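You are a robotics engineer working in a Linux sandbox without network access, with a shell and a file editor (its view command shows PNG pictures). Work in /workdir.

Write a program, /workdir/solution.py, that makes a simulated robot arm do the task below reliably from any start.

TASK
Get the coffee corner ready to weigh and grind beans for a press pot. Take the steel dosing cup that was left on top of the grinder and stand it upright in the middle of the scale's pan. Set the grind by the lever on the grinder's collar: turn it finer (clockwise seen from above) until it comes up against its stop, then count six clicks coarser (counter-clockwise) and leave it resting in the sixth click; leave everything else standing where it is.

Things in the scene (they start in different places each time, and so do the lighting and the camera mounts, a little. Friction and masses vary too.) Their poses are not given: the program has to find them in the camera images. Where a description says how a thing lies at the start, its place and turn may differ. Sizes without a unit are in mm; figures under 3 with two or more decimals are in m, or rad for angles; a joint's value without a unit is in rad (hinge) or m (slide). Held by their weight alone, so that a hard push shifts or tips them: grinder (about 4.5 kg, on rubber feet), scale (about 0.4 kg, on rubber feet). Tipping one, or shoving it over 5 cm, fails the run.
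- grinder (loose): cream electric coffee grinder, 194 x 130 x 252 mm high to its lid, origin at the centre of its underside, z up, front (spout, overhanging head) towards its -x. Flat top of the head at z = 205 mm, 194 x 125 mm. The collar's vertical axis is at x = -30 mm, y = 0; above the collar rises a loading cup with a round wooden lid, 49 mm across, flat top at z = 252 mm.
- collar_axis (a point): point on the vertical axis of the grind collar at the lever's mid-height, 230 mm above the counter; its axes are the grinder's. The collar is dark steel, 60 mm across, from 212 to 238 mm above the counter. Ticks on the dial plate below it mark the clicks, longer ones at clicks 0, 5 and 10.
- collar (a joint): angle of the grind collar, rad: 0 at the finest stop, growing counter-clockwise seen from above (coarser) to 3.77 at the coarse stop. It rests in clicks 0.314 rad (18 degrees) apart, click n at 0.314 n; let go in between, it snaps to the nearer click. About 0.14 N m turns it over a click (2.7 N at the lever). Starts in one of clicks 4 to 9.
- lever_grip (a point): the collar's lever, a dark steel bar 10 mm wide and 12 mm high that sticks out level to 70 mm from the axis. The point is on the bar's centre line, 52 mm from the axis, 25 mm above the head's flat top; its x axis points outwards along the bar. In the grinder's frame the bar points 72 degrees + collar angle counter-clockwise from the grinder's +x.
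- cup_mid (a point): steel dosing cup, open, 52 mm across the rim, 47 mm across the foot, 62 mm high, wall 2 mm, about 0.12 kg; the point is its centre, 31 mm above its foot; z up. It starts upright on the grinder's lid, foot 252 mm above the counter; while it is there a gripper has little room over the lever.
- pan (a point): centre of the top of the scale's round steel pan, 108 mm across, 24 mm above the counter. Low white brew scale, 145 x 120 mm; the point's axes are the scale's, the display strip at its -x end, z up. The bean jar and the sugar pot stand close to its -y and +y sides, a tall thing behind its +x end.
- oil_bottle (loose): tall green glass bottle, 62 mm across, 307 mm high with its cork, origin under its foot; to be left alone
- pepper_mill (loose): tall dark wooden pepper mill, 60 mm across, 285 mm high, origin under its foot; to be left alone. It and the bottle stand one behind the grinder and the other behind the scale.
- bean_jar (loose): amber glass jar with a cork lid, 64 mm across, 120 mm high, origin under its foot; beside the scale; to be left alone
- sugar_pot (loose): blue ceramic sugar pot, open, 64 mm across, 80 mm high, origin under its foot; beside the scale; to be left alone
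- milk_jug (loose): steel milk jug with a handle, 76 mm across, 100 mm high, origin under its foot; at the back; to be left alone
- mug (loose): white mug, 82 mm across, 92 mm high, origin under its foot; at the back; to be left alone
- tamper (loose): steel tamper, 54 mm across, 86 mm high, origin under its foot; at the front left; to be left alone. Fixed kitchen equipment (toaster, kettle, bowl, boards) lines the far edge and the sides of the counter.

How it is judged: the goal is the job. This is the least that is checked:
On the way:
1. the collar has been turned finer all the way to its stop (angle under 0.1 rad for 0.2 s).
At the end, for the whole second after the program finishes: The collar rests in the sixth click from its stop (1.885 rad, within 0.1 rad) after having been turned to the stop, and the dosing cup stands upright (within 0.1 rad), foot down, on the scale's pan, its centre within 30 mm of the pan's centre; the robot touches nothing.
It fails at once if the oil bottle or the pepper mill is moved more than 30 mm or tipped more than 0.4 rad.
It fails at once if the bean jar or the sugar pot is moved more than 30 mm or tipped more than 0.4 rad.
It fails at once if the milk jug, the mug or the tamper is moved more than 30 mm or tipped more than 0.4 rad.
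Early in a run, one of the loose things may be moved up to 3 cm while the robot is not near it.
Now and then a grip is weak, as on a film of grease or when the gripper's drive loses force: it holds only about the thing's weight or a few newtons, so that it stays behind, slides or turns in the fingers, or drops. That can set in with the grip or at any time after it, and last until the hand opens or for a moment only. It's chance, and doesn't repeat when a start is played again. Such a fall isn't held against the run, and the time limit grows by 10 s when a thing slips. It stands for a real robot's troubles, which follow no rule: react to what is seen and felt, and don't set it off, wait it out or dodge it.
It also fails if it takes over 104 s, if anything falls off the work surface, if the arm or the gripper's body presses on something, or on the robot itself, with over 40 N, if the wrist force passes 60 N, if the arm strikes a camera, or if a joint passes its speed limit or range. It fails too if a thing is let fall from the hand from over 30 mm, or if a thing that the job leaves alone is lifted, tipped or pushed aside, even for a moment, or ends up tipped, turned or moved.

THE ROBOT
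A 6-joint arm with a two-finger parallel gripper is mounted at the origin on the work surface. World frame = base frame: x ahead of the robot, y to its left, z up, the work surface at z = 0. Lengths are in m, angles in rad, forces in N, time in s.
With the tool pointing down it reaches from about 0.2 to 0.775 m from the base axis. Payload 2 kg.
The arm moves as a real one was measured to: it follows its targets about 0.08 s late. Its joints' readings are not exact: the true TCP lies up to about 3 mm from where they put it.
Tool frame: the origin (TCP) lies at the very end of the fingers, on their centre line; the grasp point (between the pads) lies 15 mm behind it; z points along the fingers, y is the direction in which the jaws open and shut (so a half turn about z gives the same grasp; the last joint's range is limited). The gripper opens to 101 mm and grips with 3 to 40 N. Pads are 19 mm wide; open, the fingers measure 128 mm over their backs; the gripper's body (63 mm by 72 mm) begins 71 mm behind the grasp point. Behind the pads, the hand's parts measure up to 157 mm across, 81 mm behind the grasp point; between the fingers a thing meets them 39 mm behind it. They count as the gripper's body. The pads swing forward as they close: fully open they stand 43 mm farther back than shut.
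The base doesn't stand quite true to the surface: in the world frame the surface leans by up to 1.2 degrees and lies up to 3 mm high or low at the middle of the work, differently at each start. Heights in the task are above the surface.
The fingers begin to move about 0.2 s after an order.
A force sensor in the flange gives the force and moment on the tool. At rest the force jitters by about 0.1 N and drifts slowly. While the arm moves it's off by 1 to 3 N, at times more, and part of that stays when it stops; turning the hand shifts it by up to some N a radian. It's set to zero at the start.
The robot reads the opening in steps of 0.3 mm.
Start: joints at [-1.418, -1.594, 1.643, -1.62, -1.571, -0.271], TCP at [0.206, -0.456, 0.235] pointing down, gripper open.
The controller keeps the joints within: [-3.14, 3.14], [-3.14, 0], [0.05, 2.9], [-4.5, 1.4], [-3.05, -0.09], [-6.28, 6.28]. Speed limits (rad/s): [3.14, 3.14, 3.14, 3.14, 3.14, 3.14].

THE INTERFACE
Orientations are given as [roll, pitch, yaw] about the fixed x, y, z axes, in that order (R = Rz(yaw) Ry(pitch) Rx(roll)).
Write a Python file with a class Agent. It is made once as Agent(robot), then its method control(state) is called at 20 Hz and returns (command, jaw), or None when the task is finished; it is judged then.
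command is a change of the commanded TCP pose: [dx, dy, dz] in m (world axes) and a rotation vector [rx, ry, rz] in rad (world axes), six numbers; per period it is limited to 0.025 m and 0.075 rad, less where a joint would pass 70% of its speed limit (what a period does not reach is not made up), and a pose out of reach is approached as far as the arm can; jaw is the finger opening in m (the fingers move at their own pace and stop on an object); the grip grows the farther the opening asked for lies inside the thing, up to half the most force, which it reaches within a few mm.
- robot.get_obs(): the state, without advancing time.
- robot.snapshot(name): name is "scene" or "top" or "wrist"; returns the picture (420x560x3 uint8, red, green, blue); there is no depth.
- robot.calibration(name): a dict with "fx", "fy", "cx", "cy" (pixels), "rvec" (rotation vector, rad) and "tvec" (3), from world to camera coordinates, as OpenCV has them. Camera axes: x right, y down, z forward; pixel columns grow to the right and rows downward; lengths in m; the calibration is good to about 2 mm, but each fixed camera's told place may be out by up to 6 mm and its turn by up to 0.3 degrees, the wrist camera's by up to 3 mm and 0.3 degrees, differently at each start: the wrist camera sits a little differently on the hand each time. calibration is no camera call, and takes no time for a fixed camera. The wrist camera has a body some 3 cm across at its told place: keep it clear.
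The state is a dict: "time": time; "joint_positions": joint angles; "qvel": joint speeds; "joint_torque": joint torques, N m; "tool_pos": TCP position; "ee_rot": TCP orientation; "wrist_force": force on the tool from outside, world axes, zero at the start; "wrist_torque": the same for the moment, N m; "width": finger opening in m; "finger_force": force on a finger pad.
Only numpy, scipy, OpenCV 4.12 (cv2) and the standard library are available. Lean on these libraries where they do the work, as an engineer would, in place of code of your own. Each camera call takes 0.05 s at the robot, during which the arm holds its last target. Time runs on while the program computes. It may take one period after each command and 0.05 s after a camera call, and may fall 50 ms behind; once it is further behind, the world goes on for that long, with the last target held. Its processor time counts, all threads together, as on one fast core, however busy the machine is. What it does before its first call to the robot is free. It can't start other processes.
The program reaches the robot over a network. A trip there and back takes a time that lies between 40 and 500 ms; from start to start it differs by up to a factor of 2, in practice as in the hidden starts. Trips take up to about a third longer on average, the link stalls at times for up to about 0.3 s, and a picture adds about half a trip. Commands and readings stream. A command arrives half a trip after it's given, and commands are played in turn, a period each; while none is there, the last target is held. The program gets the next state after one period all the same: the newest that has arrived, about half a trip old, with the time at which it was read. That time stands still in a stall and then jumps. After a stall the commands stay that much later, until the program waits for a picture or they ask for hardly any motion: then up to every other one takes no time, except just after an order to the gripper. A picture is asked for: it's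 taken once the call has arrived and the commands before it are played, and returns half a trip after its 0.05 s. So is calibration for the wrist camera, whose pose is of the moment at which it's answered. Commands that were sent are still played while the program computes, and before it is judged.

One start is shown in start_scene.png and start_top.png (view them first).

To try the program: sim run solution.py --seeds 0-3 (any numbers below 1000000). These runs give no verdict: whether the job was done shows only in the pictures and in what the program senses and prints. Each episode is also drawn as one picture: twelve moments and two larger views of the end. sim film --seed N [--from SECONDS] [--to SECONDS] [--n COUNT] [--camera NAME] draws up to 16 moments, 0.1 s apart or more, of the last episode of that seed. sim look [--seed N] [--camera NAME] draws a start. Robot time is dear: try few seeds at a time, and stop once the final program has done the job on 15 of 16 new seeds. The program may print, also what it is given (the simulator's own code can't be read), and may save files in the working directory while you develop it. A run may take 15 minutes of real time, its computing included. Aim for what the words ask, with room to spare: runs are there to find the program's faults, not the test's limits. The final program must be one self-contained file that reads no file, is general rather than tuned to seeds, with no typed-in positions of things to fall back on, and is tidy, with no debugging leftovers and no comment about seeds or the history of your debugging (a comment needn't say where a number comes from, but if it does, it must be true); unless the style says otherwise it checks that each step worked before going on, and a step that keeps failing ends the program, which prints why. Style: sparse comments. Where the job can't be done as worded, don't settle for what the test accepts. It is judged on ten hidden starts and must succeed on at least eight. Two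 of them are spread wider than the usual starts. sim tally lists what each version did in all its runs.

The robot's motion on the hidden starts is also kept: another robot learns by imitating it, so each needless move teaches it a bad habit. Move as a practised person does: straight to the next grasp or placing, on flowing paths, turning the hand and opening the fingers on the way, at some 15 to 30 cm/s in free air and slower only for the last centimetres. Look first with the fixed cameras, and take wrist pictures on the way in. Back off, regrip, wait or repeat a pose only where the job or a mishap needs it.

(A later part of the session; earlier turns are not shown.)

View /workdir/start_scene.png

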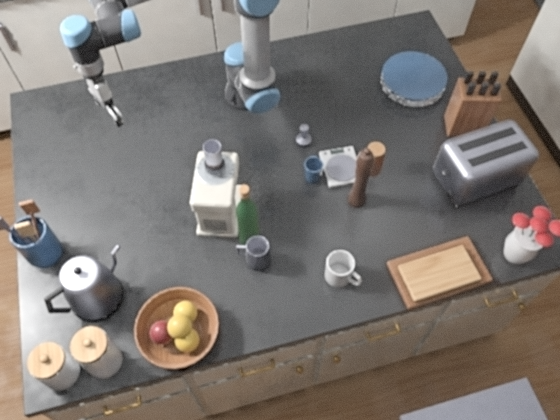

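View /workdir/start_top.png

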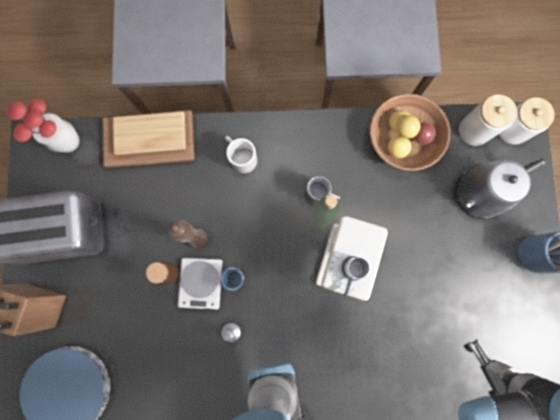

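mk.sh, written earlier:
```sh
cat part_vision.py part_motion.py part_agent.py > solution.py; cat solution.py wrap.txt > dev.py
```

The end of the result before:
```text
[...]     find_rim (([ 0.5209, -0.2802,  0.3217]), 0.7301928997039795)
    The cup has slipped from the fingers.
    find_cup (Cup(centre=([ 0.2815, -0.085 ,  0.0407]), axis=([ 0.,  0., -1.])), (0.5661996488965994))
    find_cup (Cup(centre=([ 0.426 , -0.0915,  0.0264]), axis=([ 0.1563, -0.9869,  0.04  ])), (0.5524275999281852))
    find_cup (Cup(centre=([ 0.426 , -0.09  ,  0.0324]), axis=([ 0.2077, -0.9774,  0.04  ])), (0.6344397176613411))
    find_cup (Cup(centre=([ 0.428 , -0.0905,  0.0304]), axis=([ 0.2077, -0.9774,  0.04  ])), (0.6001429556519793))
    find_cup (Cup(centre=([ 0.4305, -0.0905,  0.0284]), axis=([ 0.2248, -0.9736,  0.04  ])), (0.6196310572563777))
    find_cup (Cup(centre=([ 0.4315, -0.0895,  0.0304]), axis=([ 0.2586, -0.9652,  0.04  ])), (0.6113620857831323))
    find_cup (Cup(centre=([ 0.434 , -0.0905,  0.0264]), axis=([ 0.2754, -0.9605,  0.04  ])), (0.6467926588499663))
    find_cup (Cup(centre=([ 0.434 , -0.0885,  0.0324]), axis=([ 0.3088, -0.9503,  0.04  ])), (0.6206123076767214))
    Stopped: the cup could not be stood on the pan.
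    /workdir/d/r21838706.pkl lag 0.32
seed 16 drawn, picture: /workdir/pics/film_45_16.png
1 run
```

```bash
cd /workdir; mv d/r21838706.pkl d/k16.pkl; mv d/r21816112.pkl d/k15.pkl; python3 - <<'E'
def rep(s,a,b):
    assert s.count(a)==1,(s.count(a),a)
    return s.replace(a,b)
s=open('part_agent.py').read()
a=s.index("    def plan_righting");b=s.index("    # The lever")
s=s[:a]+'''    def plan_righting(self, cup):
        """A quarter turn on the way to a free spot; failing that, a move that makes room for one."""
        for swing in (QUARTER_TURN, 0.0):
            for pick, place, spot in islice(self.swings(cup, swing), 12):
                axis = (attitude(place) * attitude(pick).inv()).apply(cup.axis)
                if axis[2] > 0.9 or next(self.swings(resting_cup(spot, axis), QUARTER_TURN), None):
                    return pick, place, spot
        raise Failure("there is no room to pick up the fallen cup")

    def free_spots(self, cup):
        """A few roomy places on the counter, the handiest first."""
        spots = np.array([(x, y, self.counter_height()) for x in np.arange(0.32, 0.62, 0.04)
                          for y in np.arange(-0.36, 0.37, 0.04)])
        room = np.minimum(distance_aside(spots, self.blocks()).min(axis=1), 0.13)
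        merit = room - np.maximum(abs(np.linalg.norm(spots[:, :2], axis=1) - 0.46) - 0.05, 0)
        merit -= 0.15 * np.linalg.norm((spots - cup.centre)[:, :2], axis=1)
        for _ in range(4):
            best = np.argmax(merit)
            if room[best] > 0.05:
                yield spots[best]
            merit[np.linalg.norm(spots - spots[best], axis=1) < 0.11] = -np.inf

    def swings(self, cup, swing):
        """Slanted grasps, each with a release after the hand has swung about the jaws' axis."""
        lying = abs(cup.axis[2]) < 0.5
        slants = np.radians([20, 30, 40, 50, 60, 70] if swing else [0, 20, -20, 40, -40])
        yaws = self.yaws_round(cup.centre, 17)
        easy_yaw = yaws.mean()
        if lying:
            heading = np.arctan2(cup.axis[1], cup.axis[0])
            turns = [(easy_yaw + wrap(heading + flip - easy_yaw), sign * slant)
                     for flip, sign in ((0, 1), (np.pi, -1)) for slant in slants]
            grasp = cup.centre + 0.008 * cup.axis + up(0.004)
        else:
            turns = [(yaw, sign * slant) for yaw in yaws for sign in (1, -1) for slant in slants]
            grasp = cup.centre + up(0.008)
        picks = backed(np.array([pose_at(grasp, *turn) for turn in turns]), -CUP_GRASP_DEPTH)

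        blocks, hand = self.blocks(), hand_spheres(CUP_OPENING)
        counter = [block(np.zeros(2), self.counter_height(), 2.0)]

        def gaps_at(poses):
            body_gaps = 0.004 + clearance(poses, hand[hand[:, 2] < -0.12], counter)
            return np.minimum(np.minimum(approach_clearance(poses, hand, blocks), body_gaps), 0.025)

        def ranked(poses, yaw, count):
            gaps = gaps_at(poses)
            merit = gaps - 0.002 * abs(poses[:, 3] - yaw) - 0.008 * abs(abs(poses[:, 4]) - swing / 2)
            return [poses[k] for k in np.argsort(-merit) if gaps[k] > 0.002][:count]

        picks = [pick for pick in ranked(picks, easy_yaw, 10) if self.can_reach(pick)][:6]
        for spot in self.free_spots(cup):
            centre = resting_cup(spot, cup.axis if not swing else up(1) if lying else unit(0)).centre
            for pick in picks:
                tilt = pick[4] - np.sign(pick[4]) * swing
                places = np.array([pose_at(centre, yaw, tilt) for yaw in self.yaws_round(spot, 17)])
                places[:, :3] += attitude(places).apply(attitude(pick).inv().apply(pick[:3] - cup.centre))
                for place in ranked(places, pick[3], 4 if swing else 12)[::3]:
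                    yield pick, place, spot

    def can_reach(self, pick):
        return clearance(np.array([backed(pick, 0.11), raised(pick, 0.075)]),
                         hand_spheres(CUP_OPENING), self.blocks()).min() > 0.005

'''+s[b:]
s=s.replace("-0.023)","-CUP_GRASP_DEPTH)")
s=rep(s,'''        picks = np.array([backed(pose_at(grasp, yaw, tilt), -CUP_GRASP_DEPTH) for tilt in (0, 0.35, -0.35) for yaw in yaws])
''','''        picks = np.array([pose_at(grasp, yaw, tilt) for tilt in (0, 0.35, -0.35) for yaw in yaws])
        picks = backed(picks, -CUP_GRASP_DEPTH)
''')
s=rep(s,"np.array([backed(pose_at(grasp, yaw, pick[4]), -CUP_GRASP_DEPTH) for yaw in yaws])","backed(np.array([pose_at(grasp, yaw, pick[4]) for yaw in yaws]), -CUP_GRASP_DEPTH)")
open('part_agent.py','w').write(s)
s=open('part_vision.py').read()
s=rep(s,"from collections import namedtuple\n","from collections import namedtuple\nfrom itertools import islice\n")
s=rep(s,"GRIP_RADIUS = 0.058\n","CUP_GRASP_DEPTH = 0.023\nQUARTER_TURN = np.radians(88)\nGRIP_RADIUS = 0.058\n")
open('part_vision.py','w').write(s)
E
sh mk.sh; sed -i "s#'d/k11.pkl')#'d/k16.pkl')#" t7.py; time python3 t7.py; python3 t6.py | head -3
(cat dev.py drop.txt; echo "DROP_AT=0.12") > devdrop.py; sim run devdrop.py --seeds 16 | sed 's/np.float64//g; s/array//g' | cut -c1-170
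```

```text
{'ok': 41, 'look': 11, 'carry': 3, 'in': 5, 'plan': 11, 'shift': 16}
{'shift': 16, 'look': 7, 'ok': 79, 'plan': 3}
{'shift': 12, 'ok': 49, 'in': 2, 'look': 8, 'plan': 13, 'carry': 2}
334 0 [0.007 0.03 ]
[[0.064 0.032 0.021 0.038 0.    0.007]
 [0.112 0.038 0.022 0.041 0.    0.034]
seed 16: ran (48.3 s, 0.86 s of it while the program computed)
  peaks (forces smoothed over 0.04 s; joint_speed as a share of its limit): {'wrist_N': 21.48, 'joint_speed': 0.64}
  printed:
    dial True [ 0.5194 -0.2807  0.2147] 21.79 3.92 mount [0. 0. 0.]
    find_rim (([ 0.5204, -0.2807,  0.3217]), 0.7295193672180176)
    The cup has slipped from the fingers.
    find_cup (Cup(centre=([ 0.283 , -0.0875,  0.0407]), axis=([ 0.,  0., -1.])), (0.587646259314998))
    find_cup (Cup(centre=([ 0.4   , -0.117 ,  0.0345]), axis=([0.7065, 0.7065, 0.04  ])), (0.6926210263593059))
    find_cup (Cup(centre=([ 0.404 , -0.1195,  0.0387]), axis=([0., 0., 1.])), (0.6991036148769132))
    find_pan (([0.4988, 0.2925, 0.0273]), (-0.008766549713217723))
    find_rim (([0.4655, 0.287 , 0.196 ]), 0.6246681213378906)
    find_pan (([0.4984, 0.2928, 0.0277]), (-0.009851432628223165))
    find_rim (([0.4989, 0.2908, 0.0897]), 0.7411758899688721)
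    Done: the cup stands on the pan and the lever rests in the sixth click.
    /workdir/d/r21860932.pkl lag 0.32
seed 16 drawn, picture: /workdir/pics/film_46_16.png
1 run

real	0m30.164s
user	0m28.921s
sys	0m1.513s
```

```bash
cd /workdir; mv d/r21860932.pkl d/k16b.pkl; sim run dev.py --seeds 17-18 | sed 's/np.float64//g; s/array//g' | cut -c1-150; python3 - <<'E'
from lib import *
o=[]
for f in sorted(glob.glob('d/r*.pkl'))[-2:]:
  L,P=pickle.load(open(f,'rb'));t=np.array([l[0]['time'] for l in L]);p=np.array([l[0]['tool_pos'] for l in L]);k=np.r_[True,np.diff(t)>.02];t,p=t[k],p[k];w=np.array([l[0]['width'] for l in L])[k]
  v=np.linalg.norm(np.diff(p,axis=0),axis=1)/np.diff(t);im=np.full((330,1900,3),255,np.uint8)
  for y in range(5): cv2.line(im,(0,320-y*75),(1500,320-y*75),(220,220,220))
  for x in range(32): cv2.line(im,(x*46,0),(x*46,330),(235,235,235))
  for tt,y,c in((t[1:],v,(255,0,0)),(t,p[:,2],(0,0,255)),(t,w,(0,160,0))): cv2.polylines(im,[np.c_[tt*46,320-y*750].astype(np.int32)],False,c,1,cv2.LINE_AA)
  cv2.polylines(im,[np.c_[1700-p[:,1]*380,380-p[:,0]*500].astype(np.int32)],False,(0,0,0),1,cv2.LINE_AA);o.append(im)
save('a',np.vstack(o))
E
```

View /workdir/pics/a.png

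```text
seed 17: ran (27.73 s, 0.24 s of it while the program computed)
  peaks (forces smoothed over 0.04 s; joint_speed as a share of its limit): {'wrist_N': 22.37, 'joint_speed': 0.4}
  printed:
    dial True [0.5171 0.1937 0.2129] -0.04 3.97 mount [0. 0. 0.]
    find_rim (([0.5156, 0.1927, 0.3199]), 0.7927824854850769)
    find_pan (([ 0.571 , -0.2196,  0.0216]), (0.06949140973732966))
    find_rim (([ 0.541 , -0.2135,  0.196 ]), 0.6852020025253296)
    find_pan (([ 0.5707, -0.2192,  0.0226]), (0.07110733170374461))
    find_rim (([ 0.5707, -0.2227,  0.0846]), 0.7184324264526367)
    dial True [0.5186 0.1948 0.2116] -0.20 4.03 mount [-1.   1.6  0. ]
    dial True [0.517  0.1938 0.2146] 0.22 6.0 mount [-1.   1.4  0. ]
    Done: the cup stands on the pan and the lever rests in the sixth click.
    /workdir/d/r21868353.pkl lag 0.29
seed 18: ran (30.88 s, 0.22 s of it while the program computed)
  peaks (forces smoothed over 0.04 s; joint_speed as a share of its limit): {'wrist_N': 24.82, 'joint_speed': 0.43}
  printed:
    dial True [0.4521 0.1969 0.2105] -10.88 7.03 mount [0. 0. 0.]
    find_rim (([0.4471, 0.1969, 0.3175]), 0.7699043154716492)
    find_pan (([ 0.4694, -0.147 ,  0.0252]), (-0.007203478948445707))
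    find_rim (([ 0.4415, -0.1405,  0.196 ]), 0.6136243343353271)
    find_pan (([ 0.4692, -0.1465,  0.0251]), (-0.005327710499845428))
    find_rim (([ 0.4692, -0.15  ,  0.0871]), 0.6835418343544006)
    dial True [0.449  0.1974 0.2103] -10.92 7.0 mount [2.8 0.8 0. ]
    dial True [0.4485 0.1974 0.2115] -11.00 6.03 mount [2.8 0.8 0. ]
    Done: the cup stands on the pan and the lever rests in the sixth click.
    /workdir/d/r21869034.pkl lag 0.27
seed 17 drawn, picture: /workdir/pics/film_48_17.png
seed 18 drawn, picture: /workdir/pics/film_48_18.png
2 run
```

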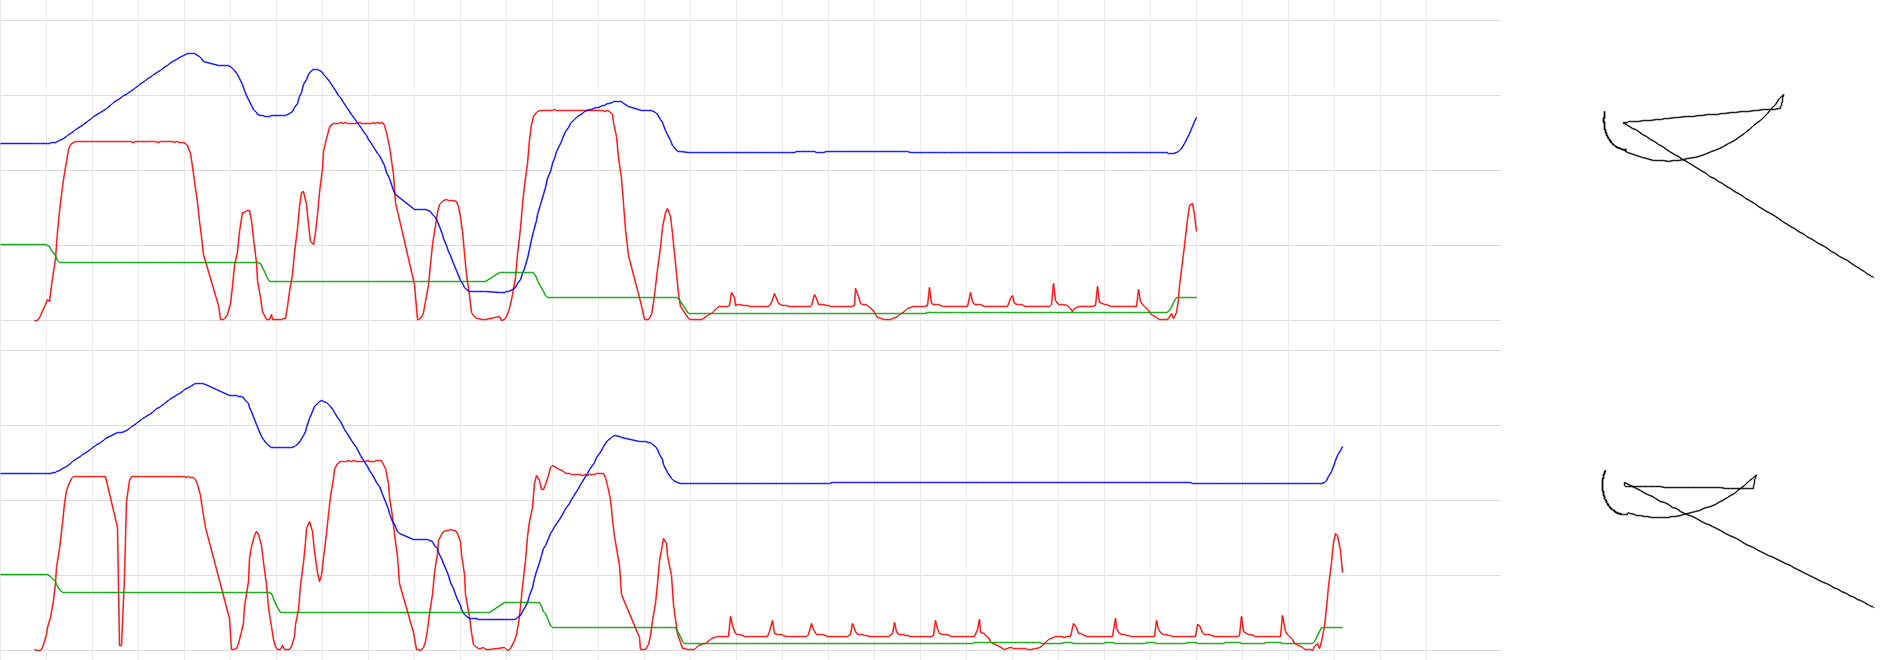

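```bash
cd /workdir; python3 - <<'E'
import ast,re
s=open('solution.py').read();t=ast.parse(s)
names=[n.name for n in ast.walk(t) if isinstance(n,(ast.FunctionDef,ast.ClassDef))]+re.findall(r'\b[A-Z][A-Z_]{2,}\b',s)
print('unused',{n for n in names if len(re.findall(r'\b'+n+r'\b',s))<2});print(max(map(len,s.splitlines())),len(s.splitlines()))
E
sed -n 1,50p solution.py; grep -n '#' solution.py; sim run solution.py --seeds 100-107
```

```text
unused {'CHAIN_APPROX_SIMPLE', 'MORPH_CLOSE', 'RETR_EXTERNAL', 'BORDER_REPLICATE', 'control', 'WARP_INVERSE_MAP', 'Agent'}
119 1144
"""Stand the dosing cup on the scale, then set the grinder six clicks from its stop."""
from collections import namedtuple
from itertools import islice

import cv2
import numpy as np
from scipy.interpolate import BSpline, make_interp_spline
from scipy.ndimage import gaussian_filter1d
from scipy.spatial.transform import Rotation

cv2.setNumThreads(1)

DT = 0.05
CLICK = np.pi / 10
STOP_BEARING = np.radians(72)
WANTED_CLICK = 6

HEAD_Z, DIAL_Z, LEVER_Z, LID_Z = 0.205, 0.207, 0.230, 0.252
AXIS_X = -0.030
CUP_HEIGHT, CUP_RADIUS, FOOT_RADIUS = 0.062, 0.026, 0.0235
SCALE_Z, PAN_Z = 0.020, 0.024
PAN_X, BUTTONS_X, BUTTONS_APART = 0.012, -0.060, 0.084

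CUP_OPENING, RELEASE_OPENING, LEVER_OPENING = 0.076, 0.063, 0.030
CUP_GRIP, LEVER_GRIP = 0.030, 0.006
CUP_GRASP_DEPTH = 0.023
QUARTER_TURN = np.radians(88)
GRIP_RADIUS = 0.058
TURN_RATE = 0.35
TWIST_LEAD = 0.16
MARGIN = 0.045
CENTRED = 0.012
TRIES = 4

# Counter area that the fixed cameras search: corner (x, y) and size.
AREA = (0.20, -0.56), (0.68, 1.12)


# The axis points from the foot to the rim.
Cup = namedtuple("Cup", "centre axis")
# Points along the wrist and forearm, points along the upper arm, base and elbow angles, reach to spare.
Arm = namedtuple("Arm", "lower upper bearing elbow reach")


class Failure(Exception):
    pass


def unit(angle):
    return np.array([np.cos(angle), np.sin(angle), 0.0])
35:# Counter area that the fixed cameras search: corner (x, y) and size.
39:# The axis points from the foot to the rim.
41:# Points along the wrist and forearm, points along the upper arm, base and elbow angles, reach to spare.
138:# Radius, height and coloured slices (colour, height, radius) of the things near the work.
200:    # Each pairing of two marks with two ticks proposes a similarity transform.
285:    # The wall is rounded off into the foot.
329:        # The inner edge of an open rim looks much like the foot, but not the other way round.
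367:# A pose is (x, y, z, yaw, tilt) of the TCP: pointing down, turned, then tilted about the jaw axis.
563:    # Sensing
576:            # The controller has dropped some of the motion.
587:        # Time from a command to the reading that shows its effect.
599:        # Wind the last joint the way that leaves it room for the swing to the stop.
656:    # Moving
731:    # The cup
815:            # Just laid down, the cup's open end is known better than a picture shows it.
855:        # Held askew to the scale, the fingers pass between the jar, the pot and the tall thing.
875:                # The cup can slide along the pads: follow the line of sight to the jaws' mid-plane.
919:    # A fallen cup
1050:    # The lever
1100:        # The moments give the sideways forces with far less drift than the force readings.
1128:                # Give way along the bar, and lean on it to steady the grinder.
seed 100: ran (35.78 s, 0.16 s of it while the program computed)
  peaks (forces smoothed over 0.04 s; joint_speed as a share of its limit): {'wrist_N': 20.31, 'joint_speed': 0.42}
  printed:
    The lever did not follow the hand: letting go to look.
    Done: the cup stands on the pan and the lever rests in the sixth click.
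seed 101: ran (28.26 s, 0.17 s of it while the program computed)
  peaks (forces smoothed over 0.04 s; joint_speed as a share of its limit): {'wrist_N': 25.66, 'joint_speed': 0.4}
  printed:
    Done: the cup stands on the pan and the lever rests in the sixth click.
seed 102: ran (29.61 s, 0.17 s of it while the program computed)
  peaks (forces smoothed over 0.04 s; joint_speed as a share of its limit): {'wrist_N': 25.05, 'joint_speed': 0.42}
  printed:
    Done: the cup stands on the pan and the lever rests in the sixth click.
seed 103: ran (32.96 s, 0.18 s of it while the program computed)
  peaks (forces smoothed over 0.04 s; joint_speed as a share of its limit): {'wrist_N': 23.01, 'joint_speed': 0.4}
  printed:
    The grip has gone weak: putting the cup back.
    Done: the cup stands on the pan and the lever rests in the sixth click.
seed 104: ran (31.17 s, 0.23 s of it while the program computed)
  peaks (forces smoothed over 0.04 s; joint_speed as a share of its limit): {'wrist_N': 20.69, 'joint_speed': 0.36}
  printed:
    Done: the cup stands on the pan and the lever rests in the sixth click.
seed 105: ran (28.77 s, 0.17 s of it while the program computed)
  peaks (forces smoothed over 0.04 s; joint_speed as a share of its limit): {'wrist_N': 21.18, 'joint_speed': 0.41}
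  printed:
    Done: the cup stands on the pan and the lever rests in the sixth click.
seed 106: ran (27.67 s, 0.17 s of it while the program computed)
  peaks (forces smoothed over 0.04 s; joint_speed as a share of its limit): {'wrist_N': 23.51, 'joint_speed': 0.4}
  printed:
    Done: the cup stands on the pan and the lever rests in the sixth click.
seed 107: ran (33.35 s, 0.18 s of it while the program computed)
  peaks (forces smoothed over 0.04 s; joint_speed as a share of its limit): {'wrist_N': 21.06, 'joint_speed': 0.41}
  printed:
    The grip has gone weak: putting the cup back.
    Done: the cup stands on the pan and the lever rests in the sixth click.
seed 100 drawn, picture: /workdir/pics/film_56_100.png
seed 101 drawn, picture: /workdir/pics/film_56_101.png
seed 102 drawn, picture: /workdir/pics/film_56_102.png
seed 103 drawn, picture: /workdir/pics/film_56_103.png
seed 104 drawn, picture: /workdir/pics/film_56_104.png
seed 105 drawn, picture: /workdir/pics/film_56_105.png
seed 106 drawn, picture: /workdir/pics/film_56_106.png
seed 107 drawn, picture: /workdir/pics/film_56_107.png
8 run
```

```bash
cd /workdir; sim run solution.py --seeds 108-115 | grep -v drawn; cat > ends.py <<'E'
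import cv2,glob,sys,numpy as np
from lib import grid
for name,rg in (('a',range(100,108)),('b',range(108,116))):
    o=[]
    for s in rg:
        im=cv2.imread(sorted(glob.glob('pics/film_*_%d.png'%s))[-1]);x=np.hstack([im[775:1045,130:400],cv2.resize(im[770:1030,700:1090],(675,450))[:, :]if 0 else cv2.resize(im[780:1010,700:1090],(458,270))])
        x=cv2.resize(x,None,fx=1.35,fy=1.35,interpolation=cv2.INTER_CUBIC);cv2.putText(x,str(s),(5,25),0,.8,(0,255,255),2);o.append(x)
    cv2.imwrite('pics/%s.png'%name,grid(o,2))
E
python3 ends.py
```

View /workdir/pics/a.png

View /workdir/pics/b.png

```text
seed 108: ran (29.69 s, 0.17 s of it while the program computed)
  peaks (forces smoothed over 0.04 s; joint_speed as a share of its limit): {'wrist_N': 28.51, 'joint_speed': 0.41}
  printed:
    Done: the cup stands on the pan and the lever rests in the sixth click.
seed 109: ran (33.04 s, 0.17 s of it while the program computed)
  peaks (forces smoothed over 0.04 s; joint_speed as a share of its limit): {'wrist_N': 24.17, 'joint_speed': 0.42}
  printed:
    Done: the cup stands on the pan and the lever rests in the sixth click.
seed 110: ran (29.32 s, 0.19 s of it while the program computed)
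  peaks (forces smoothed over 0.04 s; joint_speed as a share of its limit): {'wrist_N': 28.06, 'joint_speed': 0.41}
  printed:
    Done: the cup stands on the pan and the lever rests in the sixth click.
seed 111: ran (30.27 s, 0.17 s of it while the program computed)
  peaks (forces smoothed over 0.04 s; joint_speed as a share of its limit): {'wrist_N': 18.64, 'joint_speed': 0.39}
  printed:
    Done: the cup stands on the pan and the lever rests in the sixth click.
seed 112: ran (27.22 s, 0.17 s of it while the program computed)
  peaks (forces smoothed over 0.04 s; joint_speed as a share of its limit): {'wrist_N': 24.87, 'joint_speed': 0.39}
  printed:
    Done: the cup stands on the pan and the lever rests in the sixth click.
seed 113: ran (31.33 s, 0.17 s of it while the program computed)
  peaks (forces smoothed over 0.04 s; joint_speed as a share of its limit): {'wrist_N': 20.74, 'joint_speed': 0.39}
  printed:
    Done: the cup stands on the pan and the lever rests in the sixth click.
seed 114: ran (33.22 s, 0.17 s of it while the program computed)
  peaks (forces smoothed over 0.04 s; joint_speed as a share of its limit): {'wrist_N': 22.74, 'joint_speed': 0.37}
  printed:
    Done: the cup stands on the pan and the lever rests in the sixth click.
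seed 115: ran (33.7 s, 0.16 s of it while the program computed)
  peaks (forces smoothed over 0.04 s; joint_speed as a share of its limit): {'wrist_N': 25.48, 'joint_speed': 0.42}
  printed:
    Done: the cup stands on the pan and the lever rests in the sixth click.
8 run
```

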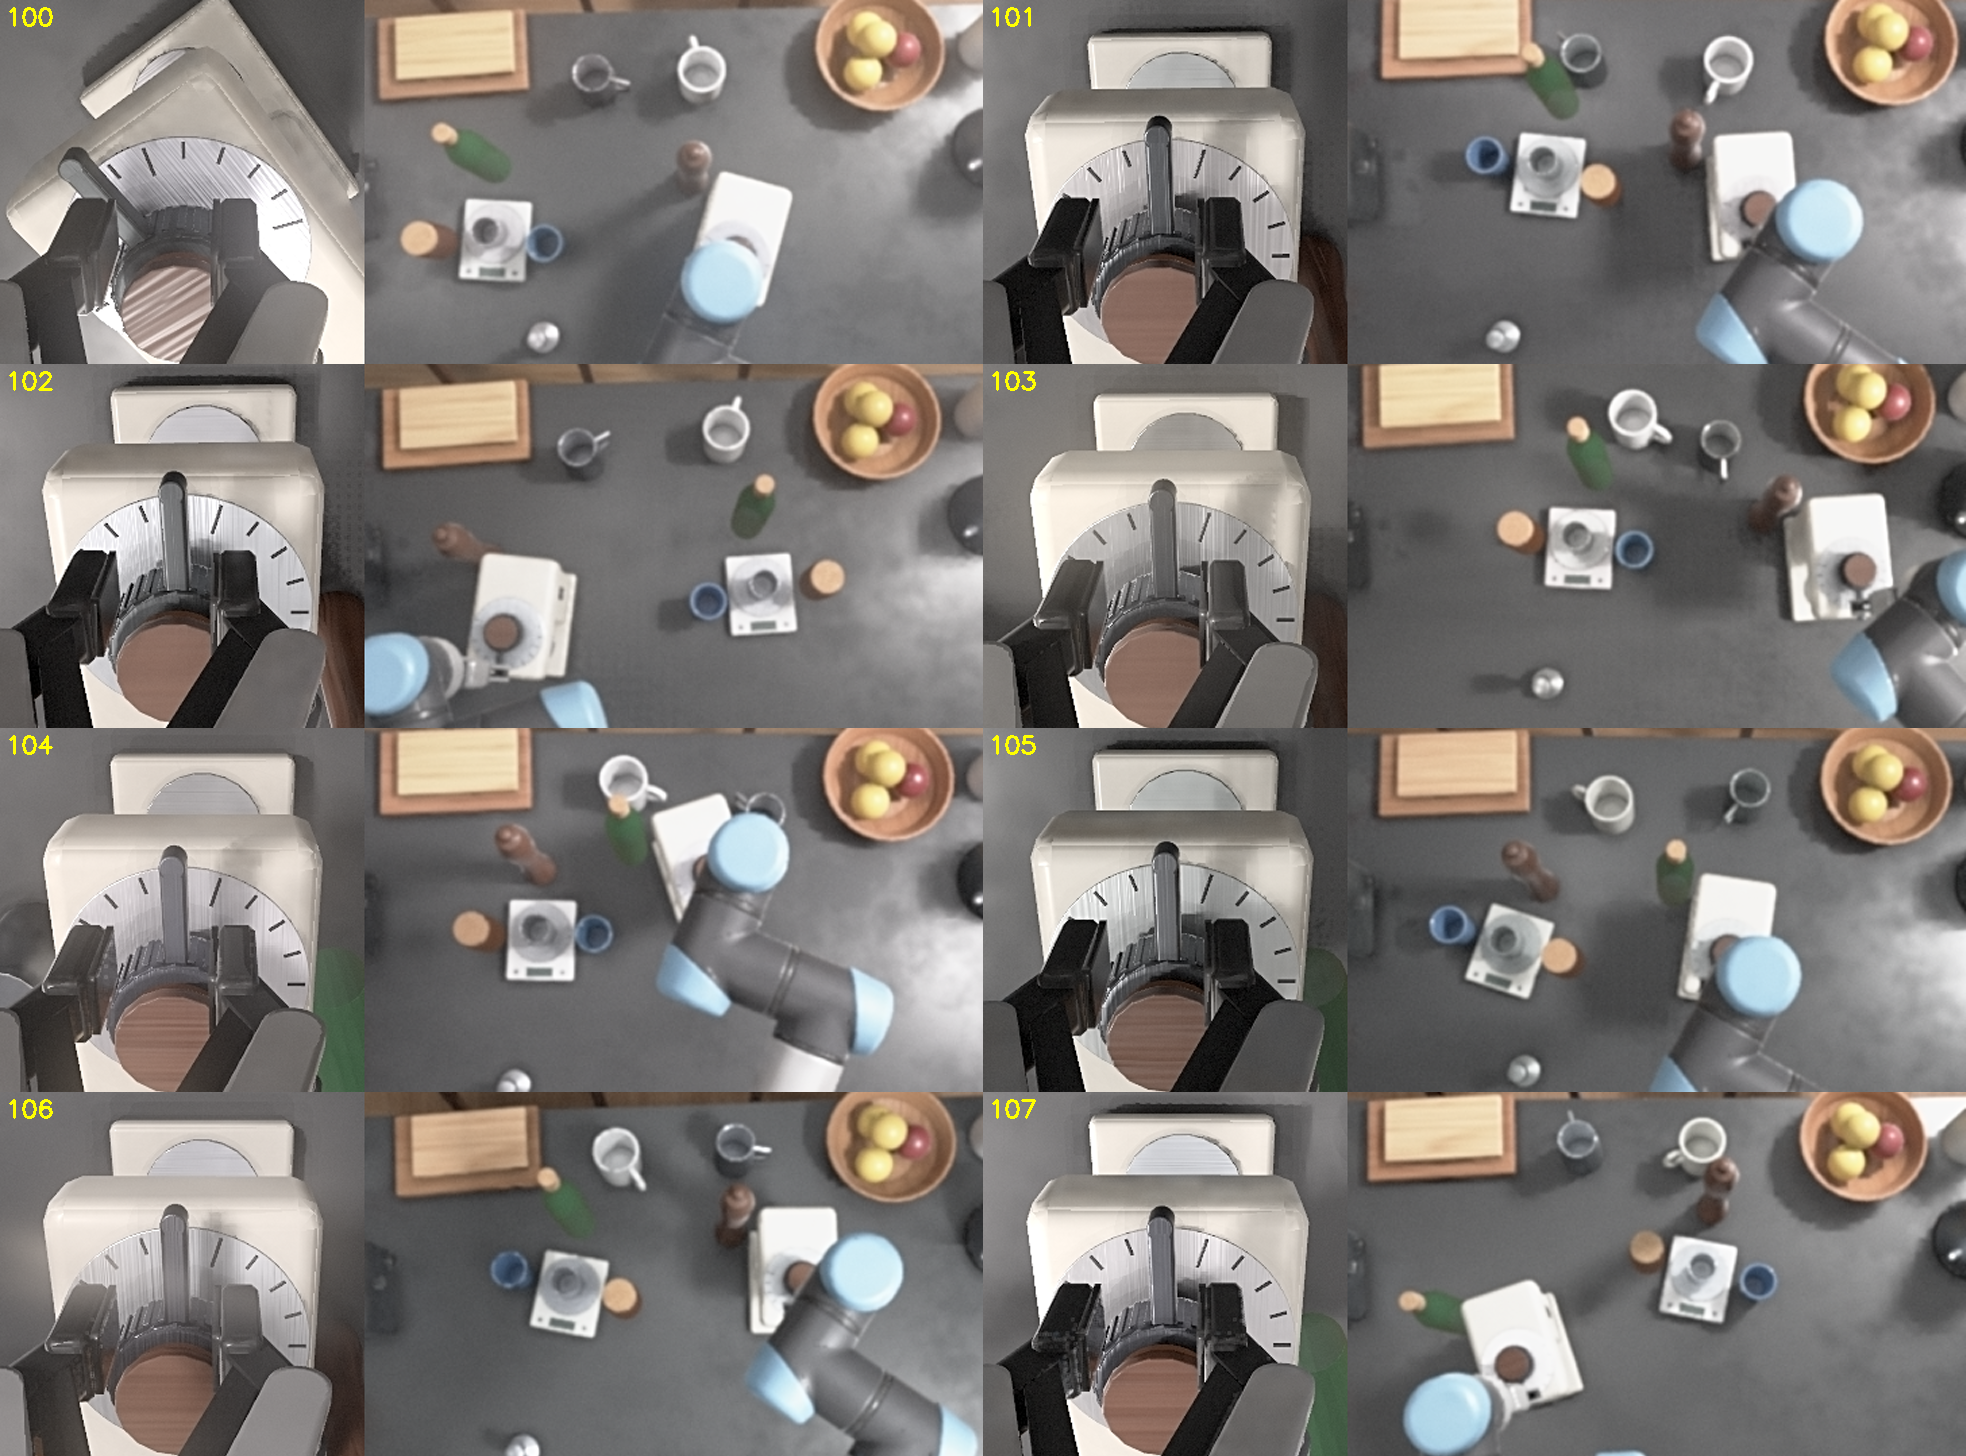

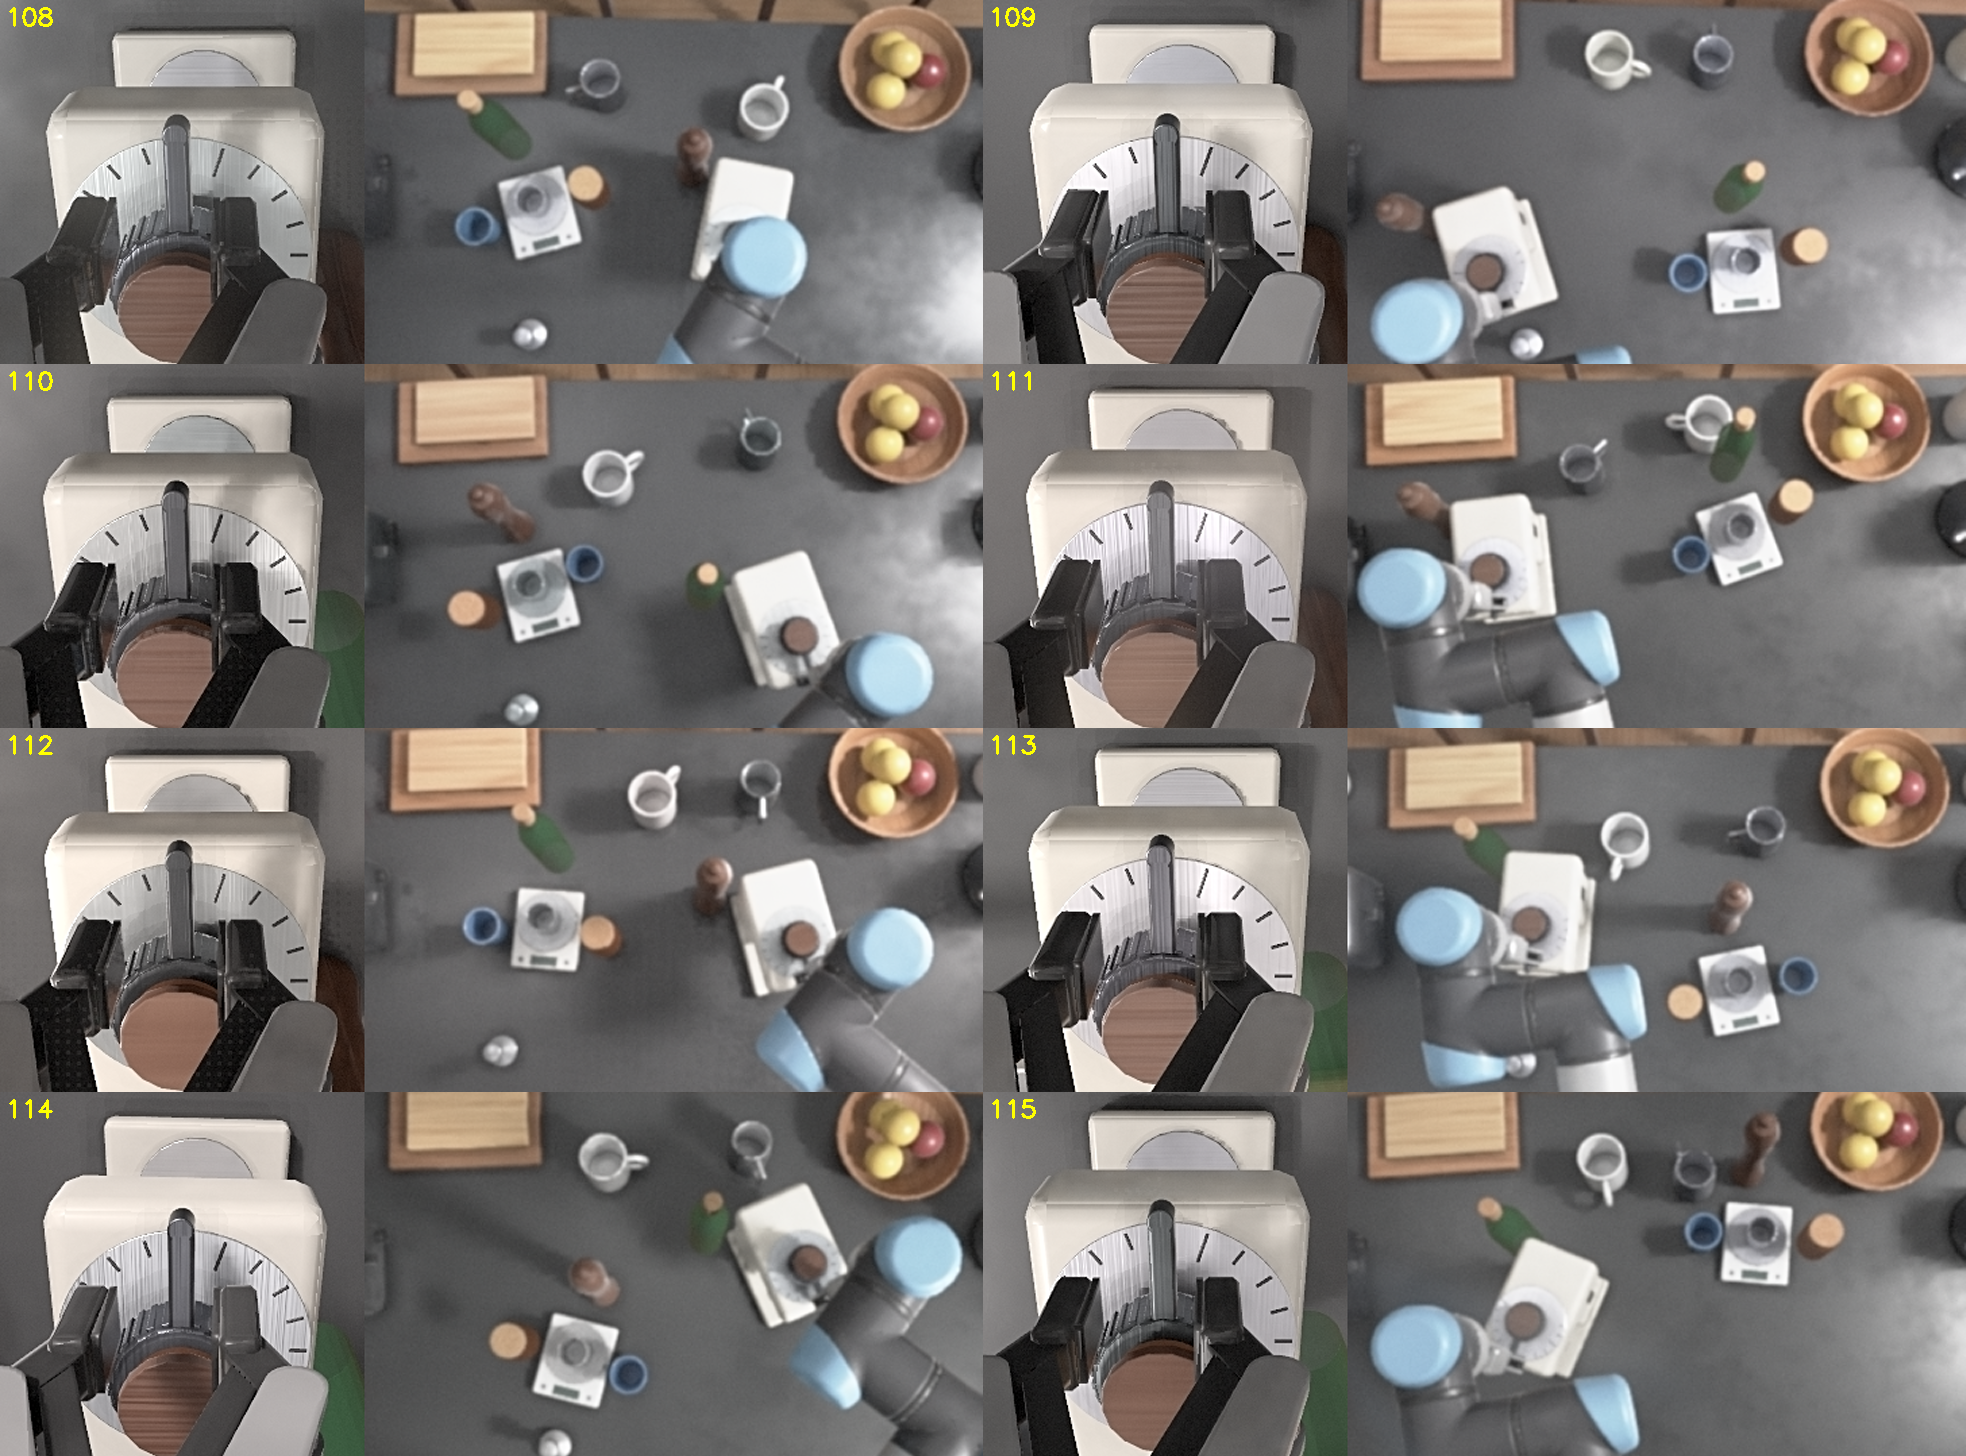

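```bash
cd /workdir && sim tally | tail -30; sim film --seed 100 --from 27 --to 35.8 --n 16 --camera wrist; grep -n "did not follow" -B45 -A50 part_agent.py
```

```text
versions 1-11: 36 runs
version 12, devdrop.py: 1 runs, on seeds 11; peak wrist force 39 N, highest fall 198 mm, largest shift of a thing to be left alone 0 mm
version 13, devdrop.py: 1 runs, on seeds 12; peak wrist force 4 N, highest fall 244 mm, largest shift of a thing to be left alone 0 mm
version 14, devdrop.py: 1 runs, on seeds 13; peak wrist force 50 N, highest fall 116 mm, largest shift of a thing to be left alone 4 mm
version 15, dev.py: 1 runs, on seeds 13; peak wrist force 19 N, highest fall 0 mm, largest shift of a thing to be left alone 0 mm
version 16, devslip.py: 1 runs, on seeds 14; peak wrist force 20 N, highest fall 0 mm, largest shift of a thing to be left alone 0 mm
version 17, devdrop.py: 1 runs, on seeds 13; peak wrist force 19 N, highest fall 106 mm, largest shift of a thing to be left alone 16 mm
version 18, devdrop.py: 1 runs, on seeds 15; peak wrist force 16 N, highest fall 188 mm, largest shift of a thing to be left alone 0 mm
version 19, devdrop.py: 1 runs, on seeds 15; peak wrist force 13 N, highest fall 188 mm, largest shift of a thing to be left alone 0 mm
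version 20, devdrop.py: 1 runs, on seeds 16; peak wrist force 20 N, highest fall 217 mm, largest shift of a thing to be left alone 0 mm
version 21, devdrop.py: 1 runs, on seeds 16; peak wrist force 22 N, highest fall 252 mm, largest shift of a thing to be left alone 0 mm
version 22, dev.py: 2 runs, on seeds 17-18; peak wrist force 25 N, highest fall 0 mm, largest shift of a thing to be left alone 0 mm
version 23, solution.py as it stands: 16 runs, on seeds 100-115; peak wrist force 28 N, highest fall 0 mm, largest shift of a thing to be left alone 0 mm
picture: /workdir/pics/part_1_100.png
500-        def gaps_at(poses):
501-            body_gaps = 0.004 + clearance(poses, hand[hand[:, 2] < -0.12], counter)
502-            return np.minimum(np.minimum(approach_clearance(poses, hand, blocks), body_gaps), 0.025)
503-
504-        def ranked(poses, yaw, count):
505-            gaps = gaps_at(poses)
506-            merit = gaps - 0.002 * abs(poses[:, 3] - yaw) - 0.008 * abs(abs(poses[:, 4]) - swing / 2)
507-            return [poses[k] for k in np.argsort(-merit) if gaps[k] > 0.002][:count]
508-
509-        picks = [pick for pick in ranked(picks, easy_yaw, 10) if self.can_reach(pick)][:6]
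510-        for spot in self.free_spots(cup):
511-            centre = resting_cup(spot, cup.axis if not swing else up(1) if lying else unit(0)).centre
512-            for pick in picks:
513-                tilt = pick[4] - np.sign(pick[4]) * swing
514-                places = np.array([pose_at(centre, yaw, tilt) for yaw in self.yaws_round(spot, 17)])
515-                places[:, :3] += attitude(places).apply(attitude(pick).inv().apply(pick[:3] - cup.centre))
516-                for place in ranked(places, pick[3], 4 if swing else 12)[::3]:
517-                    yield pick, place, spot
518-
519-    def can_reach(self, pick):
520-        return clearance(np.array([backed(pick, 0.11), raised(pick, 0.075)]),
521-                         hand_spheres(CUP_OPENING), self.blocks()).min() > 0.005
522-
523-    # The lever
524-
525-    def set_grind(self):
526-        cup = block(self.pan, self.pan[2] + CUP_HEIGHT, CUP_RADIUS)
527-        hover = raised(self.lever_pose(WANTED_CLICK * CLICK if self.collar is None else self.collar), 0.055)
528-        yield from self.travel([raised(hover, 0.02), hover], LEVER_OPENING, 0.10 if self.pose[2] < 0.1 else 0.0, [cup])
529-        from_stop = False
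530-        for _ in range(TRIES + 1):
531-            angle = yield from self.read_collar()
532-            if from_stop and abs(angle - WANTED_CLICK * CLICK) < 0.01:
533-                return
534-            self.idle, self.past_last_click = self.wrench(), False
535-            yield from self.descend(self.lever_pose(angle), grip=LEVER_GRIP)
536-            holding = yield from self.gripped(0.0075, 0.0125)
537-            if holding and not from_stop:
538-                holding = yield from self.turn(angle, 0.0)
539-                if holding:
540-                    angle = yield from self.press_on_stop()
541-                    from_stop = holding = angle is not None
542-            if holding:
543-                holding = yield from self.turn(angle, WANTED_CLICK * CLICK)
544-            if not holding:
545:                print("The lever did not follow the hand: letting go to look.")
546-            self.jaw = LEVER_OPENING
547-            yield from self.hold(0.25 if holding else 0.6)
548-            yield from self.follow(spline([self.pose, raised(self.pose, 0.058)]), 0.2)
549-        raise Failure("the lever could not be set to the sixth click from its stop")
550-
551-    def read_collar(self):
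552-        """The collar's angle: that of its click if it is seen resting in one."""
553-        view = self.wrist_view()
554-        if abs(self.state["width"] - LEVER_OPENING) < 0.001:
555-            error = find_mount_error(view, self.state["tool_pos"], self.tool())
556-            if error is not None:
557-                self.mount_error += error
558-                view.pos = view.pos + self.tool() @ error
559-        if not self.see_dial(view) or self.collar is None:
560-            yield from self.dial_from_higher_up()
561-        if self.collar is None:
562-            raise Failure("the lever cannot be made out")
563-        off_click = wrap(self.collar, CLICK)
564-        return self.collar - off_click if abs(off_click) < 0.06 else self.collar
565-
566-    def lever_pose(self, angle, lead=0.0):
567-        bearing = self.grinder_heading + STOP_BEARING + angle
568-        return pose_at(self.dial + GRIP_RADIUS * unit(bearing) + up(0.012), self.facing(bearing) + lead)
569-
570-    def wrench(self):
571-        """Outward, clockwise and downward force on the fingers, and the clockwise twist."""
572-        tool = self.tool()
573-        # The moments give the sideways forces with far less drift than the force readings.
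574-        moment = tool.T @ self.state["wrist_torque"]
575-        return np.array([moment[1] / 0.33, -moment[0] / 0.33, tool[:, 2] @ self.state["wrist_force"], moment[2]])
576-
577-    def hand_angle(self):
578-        return wrap(self.state["ee_rot"][2] - self.grinder_heading - STOP_BEARING - np.pi / 2) + np.pi / 2
579-
580-    def resistance(self):
581-        """The collar's torque against turning finer."""
582-        _, clockwise, _, twist = self.wrench() - self.idle
583-        return -(twist + clockwise * GRIP_RADIUS)
584-
585-    def lever_follows(self):
586-        if self.hand_angle() < 0.6 * CLICK and self.resistance() < 0.3:
587-            self.past_last_click = True
588-        outward, clockwise, _, _ = self.wrench() - self.idle
589-        return 0.0075 < self.state["width"] < 0.013 and np.hypot(outward, clockwise) < 28
590-
591-    def turn(self, start, end):
592-        """Swing the lever. The clicks are stiff enough to rock the grinder, so the hand twists
593-        ahead of the bar and the pads bear part of the load as a couple."""
594-        arc = np.linspace(start, end, 60)
595-        angles = paced(arc, abs(np.diff(arc)) + 1e-9, np.zeros(len(arc) - 2), TURN_RATE, 1.2)
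```

View /workdir/pics/part_1_100.png

```bash
cd /workdir && sed -n 595,660p part_agent.py; sim film --seed 100 --from 14 --to 29 --n 16 --camera wrist
```

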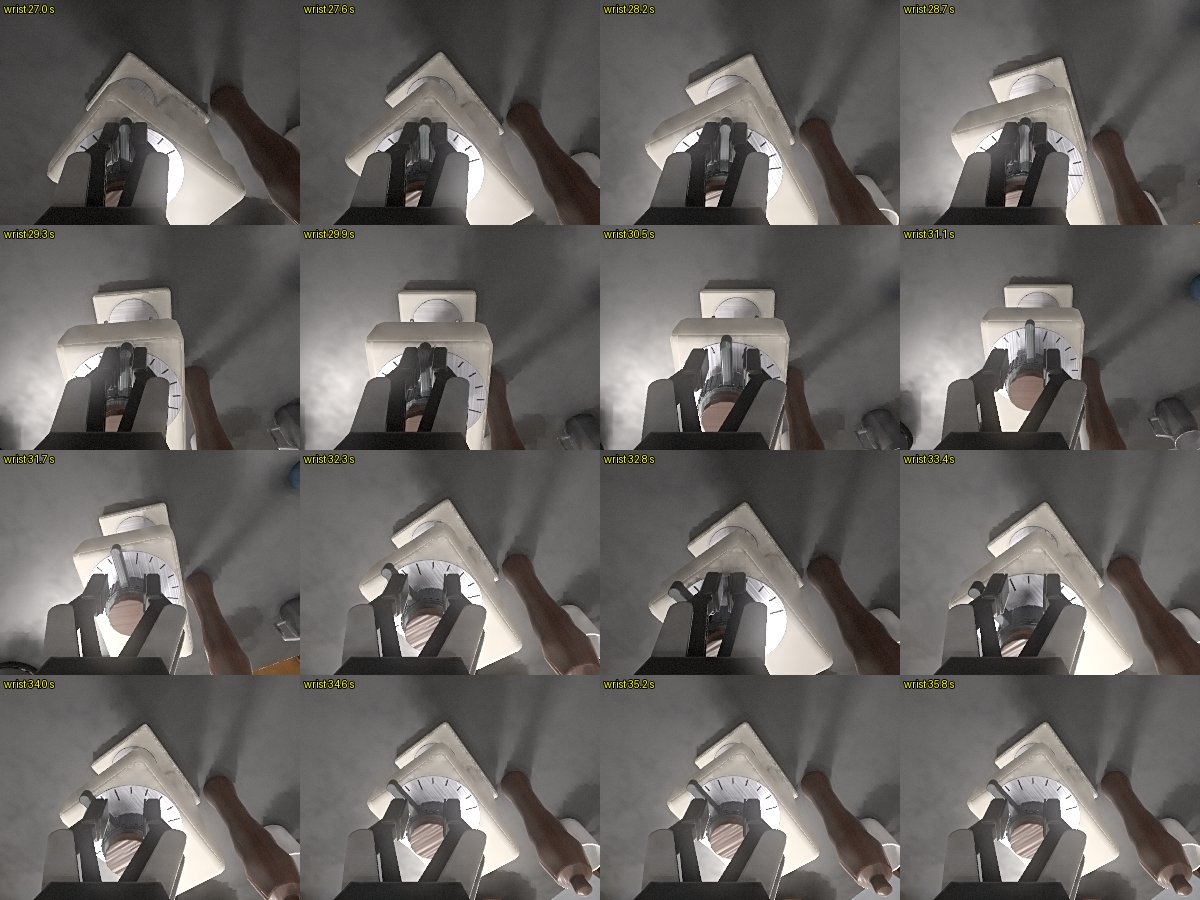

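```text
        angles = paced(arc, abs(np.diff(arc)) + 1e-9, np.zeros(len(arc) - 2), TURN_RATE, 1.2)
        rates = np.gradient(np.r_[start, angles, end], DT)[1:-1]
        for angle, lead in zip(angles, TWIST_LEAD * gaussian_filter1d(rates, 1, mode="constant")):
            if not self.lever_follows():
                return False
            if self.fresh:
                # Give way along the bar, and lean on it to steady the grinder.
                outward, _, downward, _ = self.wrench() - self.idle
                give = np.clip([outward, 0, 0.5 * (downward + 12)], -12, 12)
                self.dial = self.dial + self.tool() @ give * DT / (8000 * (0.6 + 1.5 * self.lag))
            yield self.lever_pose(angle, lead)
        return True

    def press_on_stop(self):
        """Edge on until the stop resists; the angle reached, or None."""
        angle = 0.0
        while angle > -0.13 and self.lever_follows():
            if self.hand_angle() < 0.04 and self.resistance() > 0.35:
                yield from self.hold(0.15)
                return angle if self.past_last_click else None
            angle -= self.creep() / GRIP_RADIUS
            yield self.lever_pose(angle)
        return None
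picture: /workdir/pics/part_2_100.png
```

View /workdir/pics/part_2_100.png

```bash
cd /workdir && grep -n "def see_dial" -A28 part_agent.py; grep -n "def find_lever" -A45 part_vision.py; cat part_vision.py part_motion.py part_agent.py | cmp - solution.py && echo same; grep -nE "open\(|imwrite|imread|seed|debug" solution.py
```

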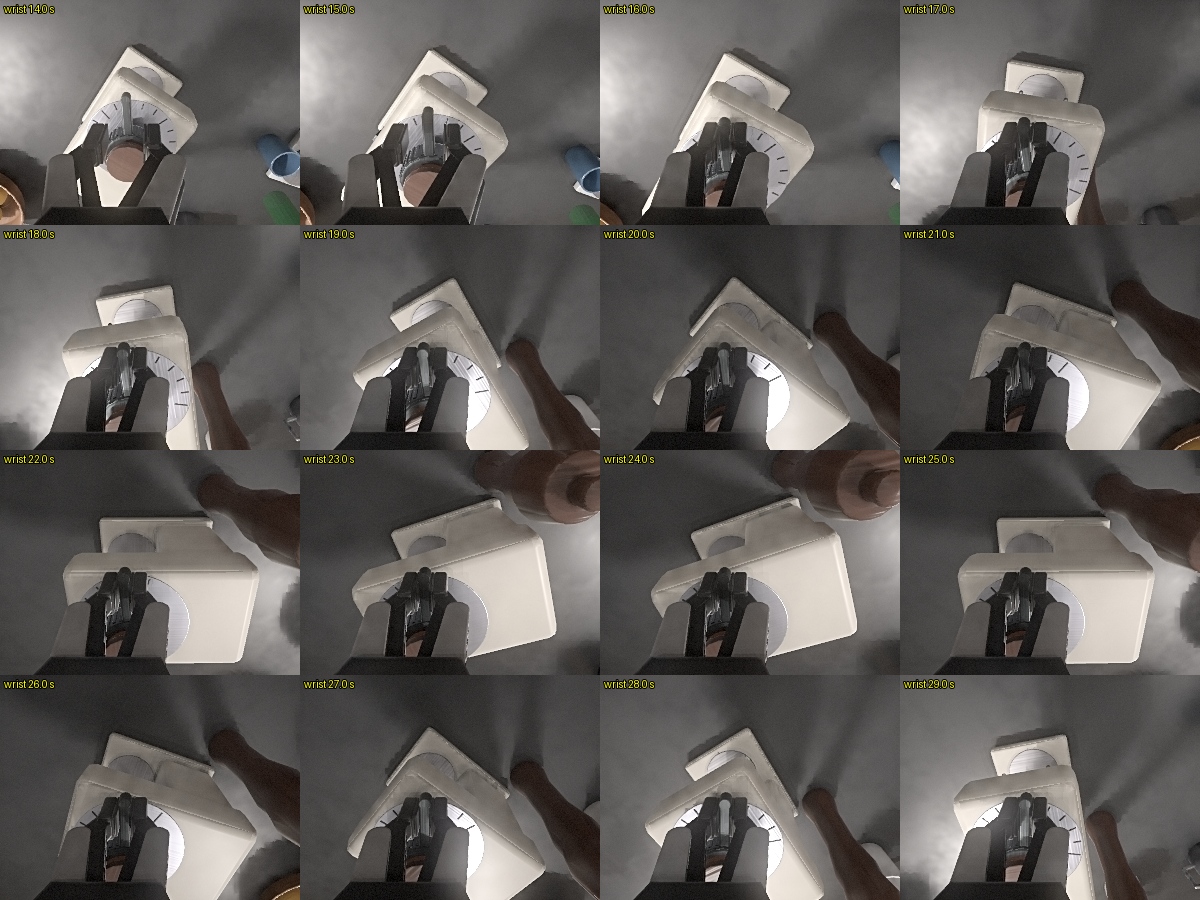

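```text
92:    def see_dial(self, view):
93-        found = find_dial(view, self.dial, self.grinder_heading)
94-        if found is not None:
95-            self.dial, self.grinder_heading = found
96-            self.collar = find_collar_angle(view, self.dial, self.grinder_heading)
97-        return found is not None
98-
99-    def see_pan(self, view):
100-        found = find_pan(view, self.pan, self.scale_heading)
101-        if found is not None:
102-            self.pan, self.scale_heading = found
103-        return found is not None
104-
105-    def counter_height(self):
106-        return self.dial[2] - DIAL_Z
107-
108-    def supports(self):
109-        """The things a cup can rest on: scale, grinder and lid."""
110-        grinder = self.dial - AXIS_X * unit(self.grinder_heading)
111-        scale = self.pan - PAN_X * unit(self.scale_heading)
112-        return [block(scale, self.pan[2], 0.005, (0.068, 0.055), self.scale_heading),
113-                block(grinder, self.dial[2], 0.005, (0.092, 0.06), self.grinder_heading),
114-                block(self.dial, self.counter_height() + LID_Z, 0.03)]
115-
116-    def blocks(self):
117-        blocks = [*self.supports(), *self.bystanders, *self.clutter, block(np.zeros(2), 0.12, 0.08)]
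118-        if self.collar is not None:
119-            bearing = self.grinder_heading + STOP_BEARING + self.collar
120-            top = self.counter_height() + LEVER_Z + 0.006
same
```

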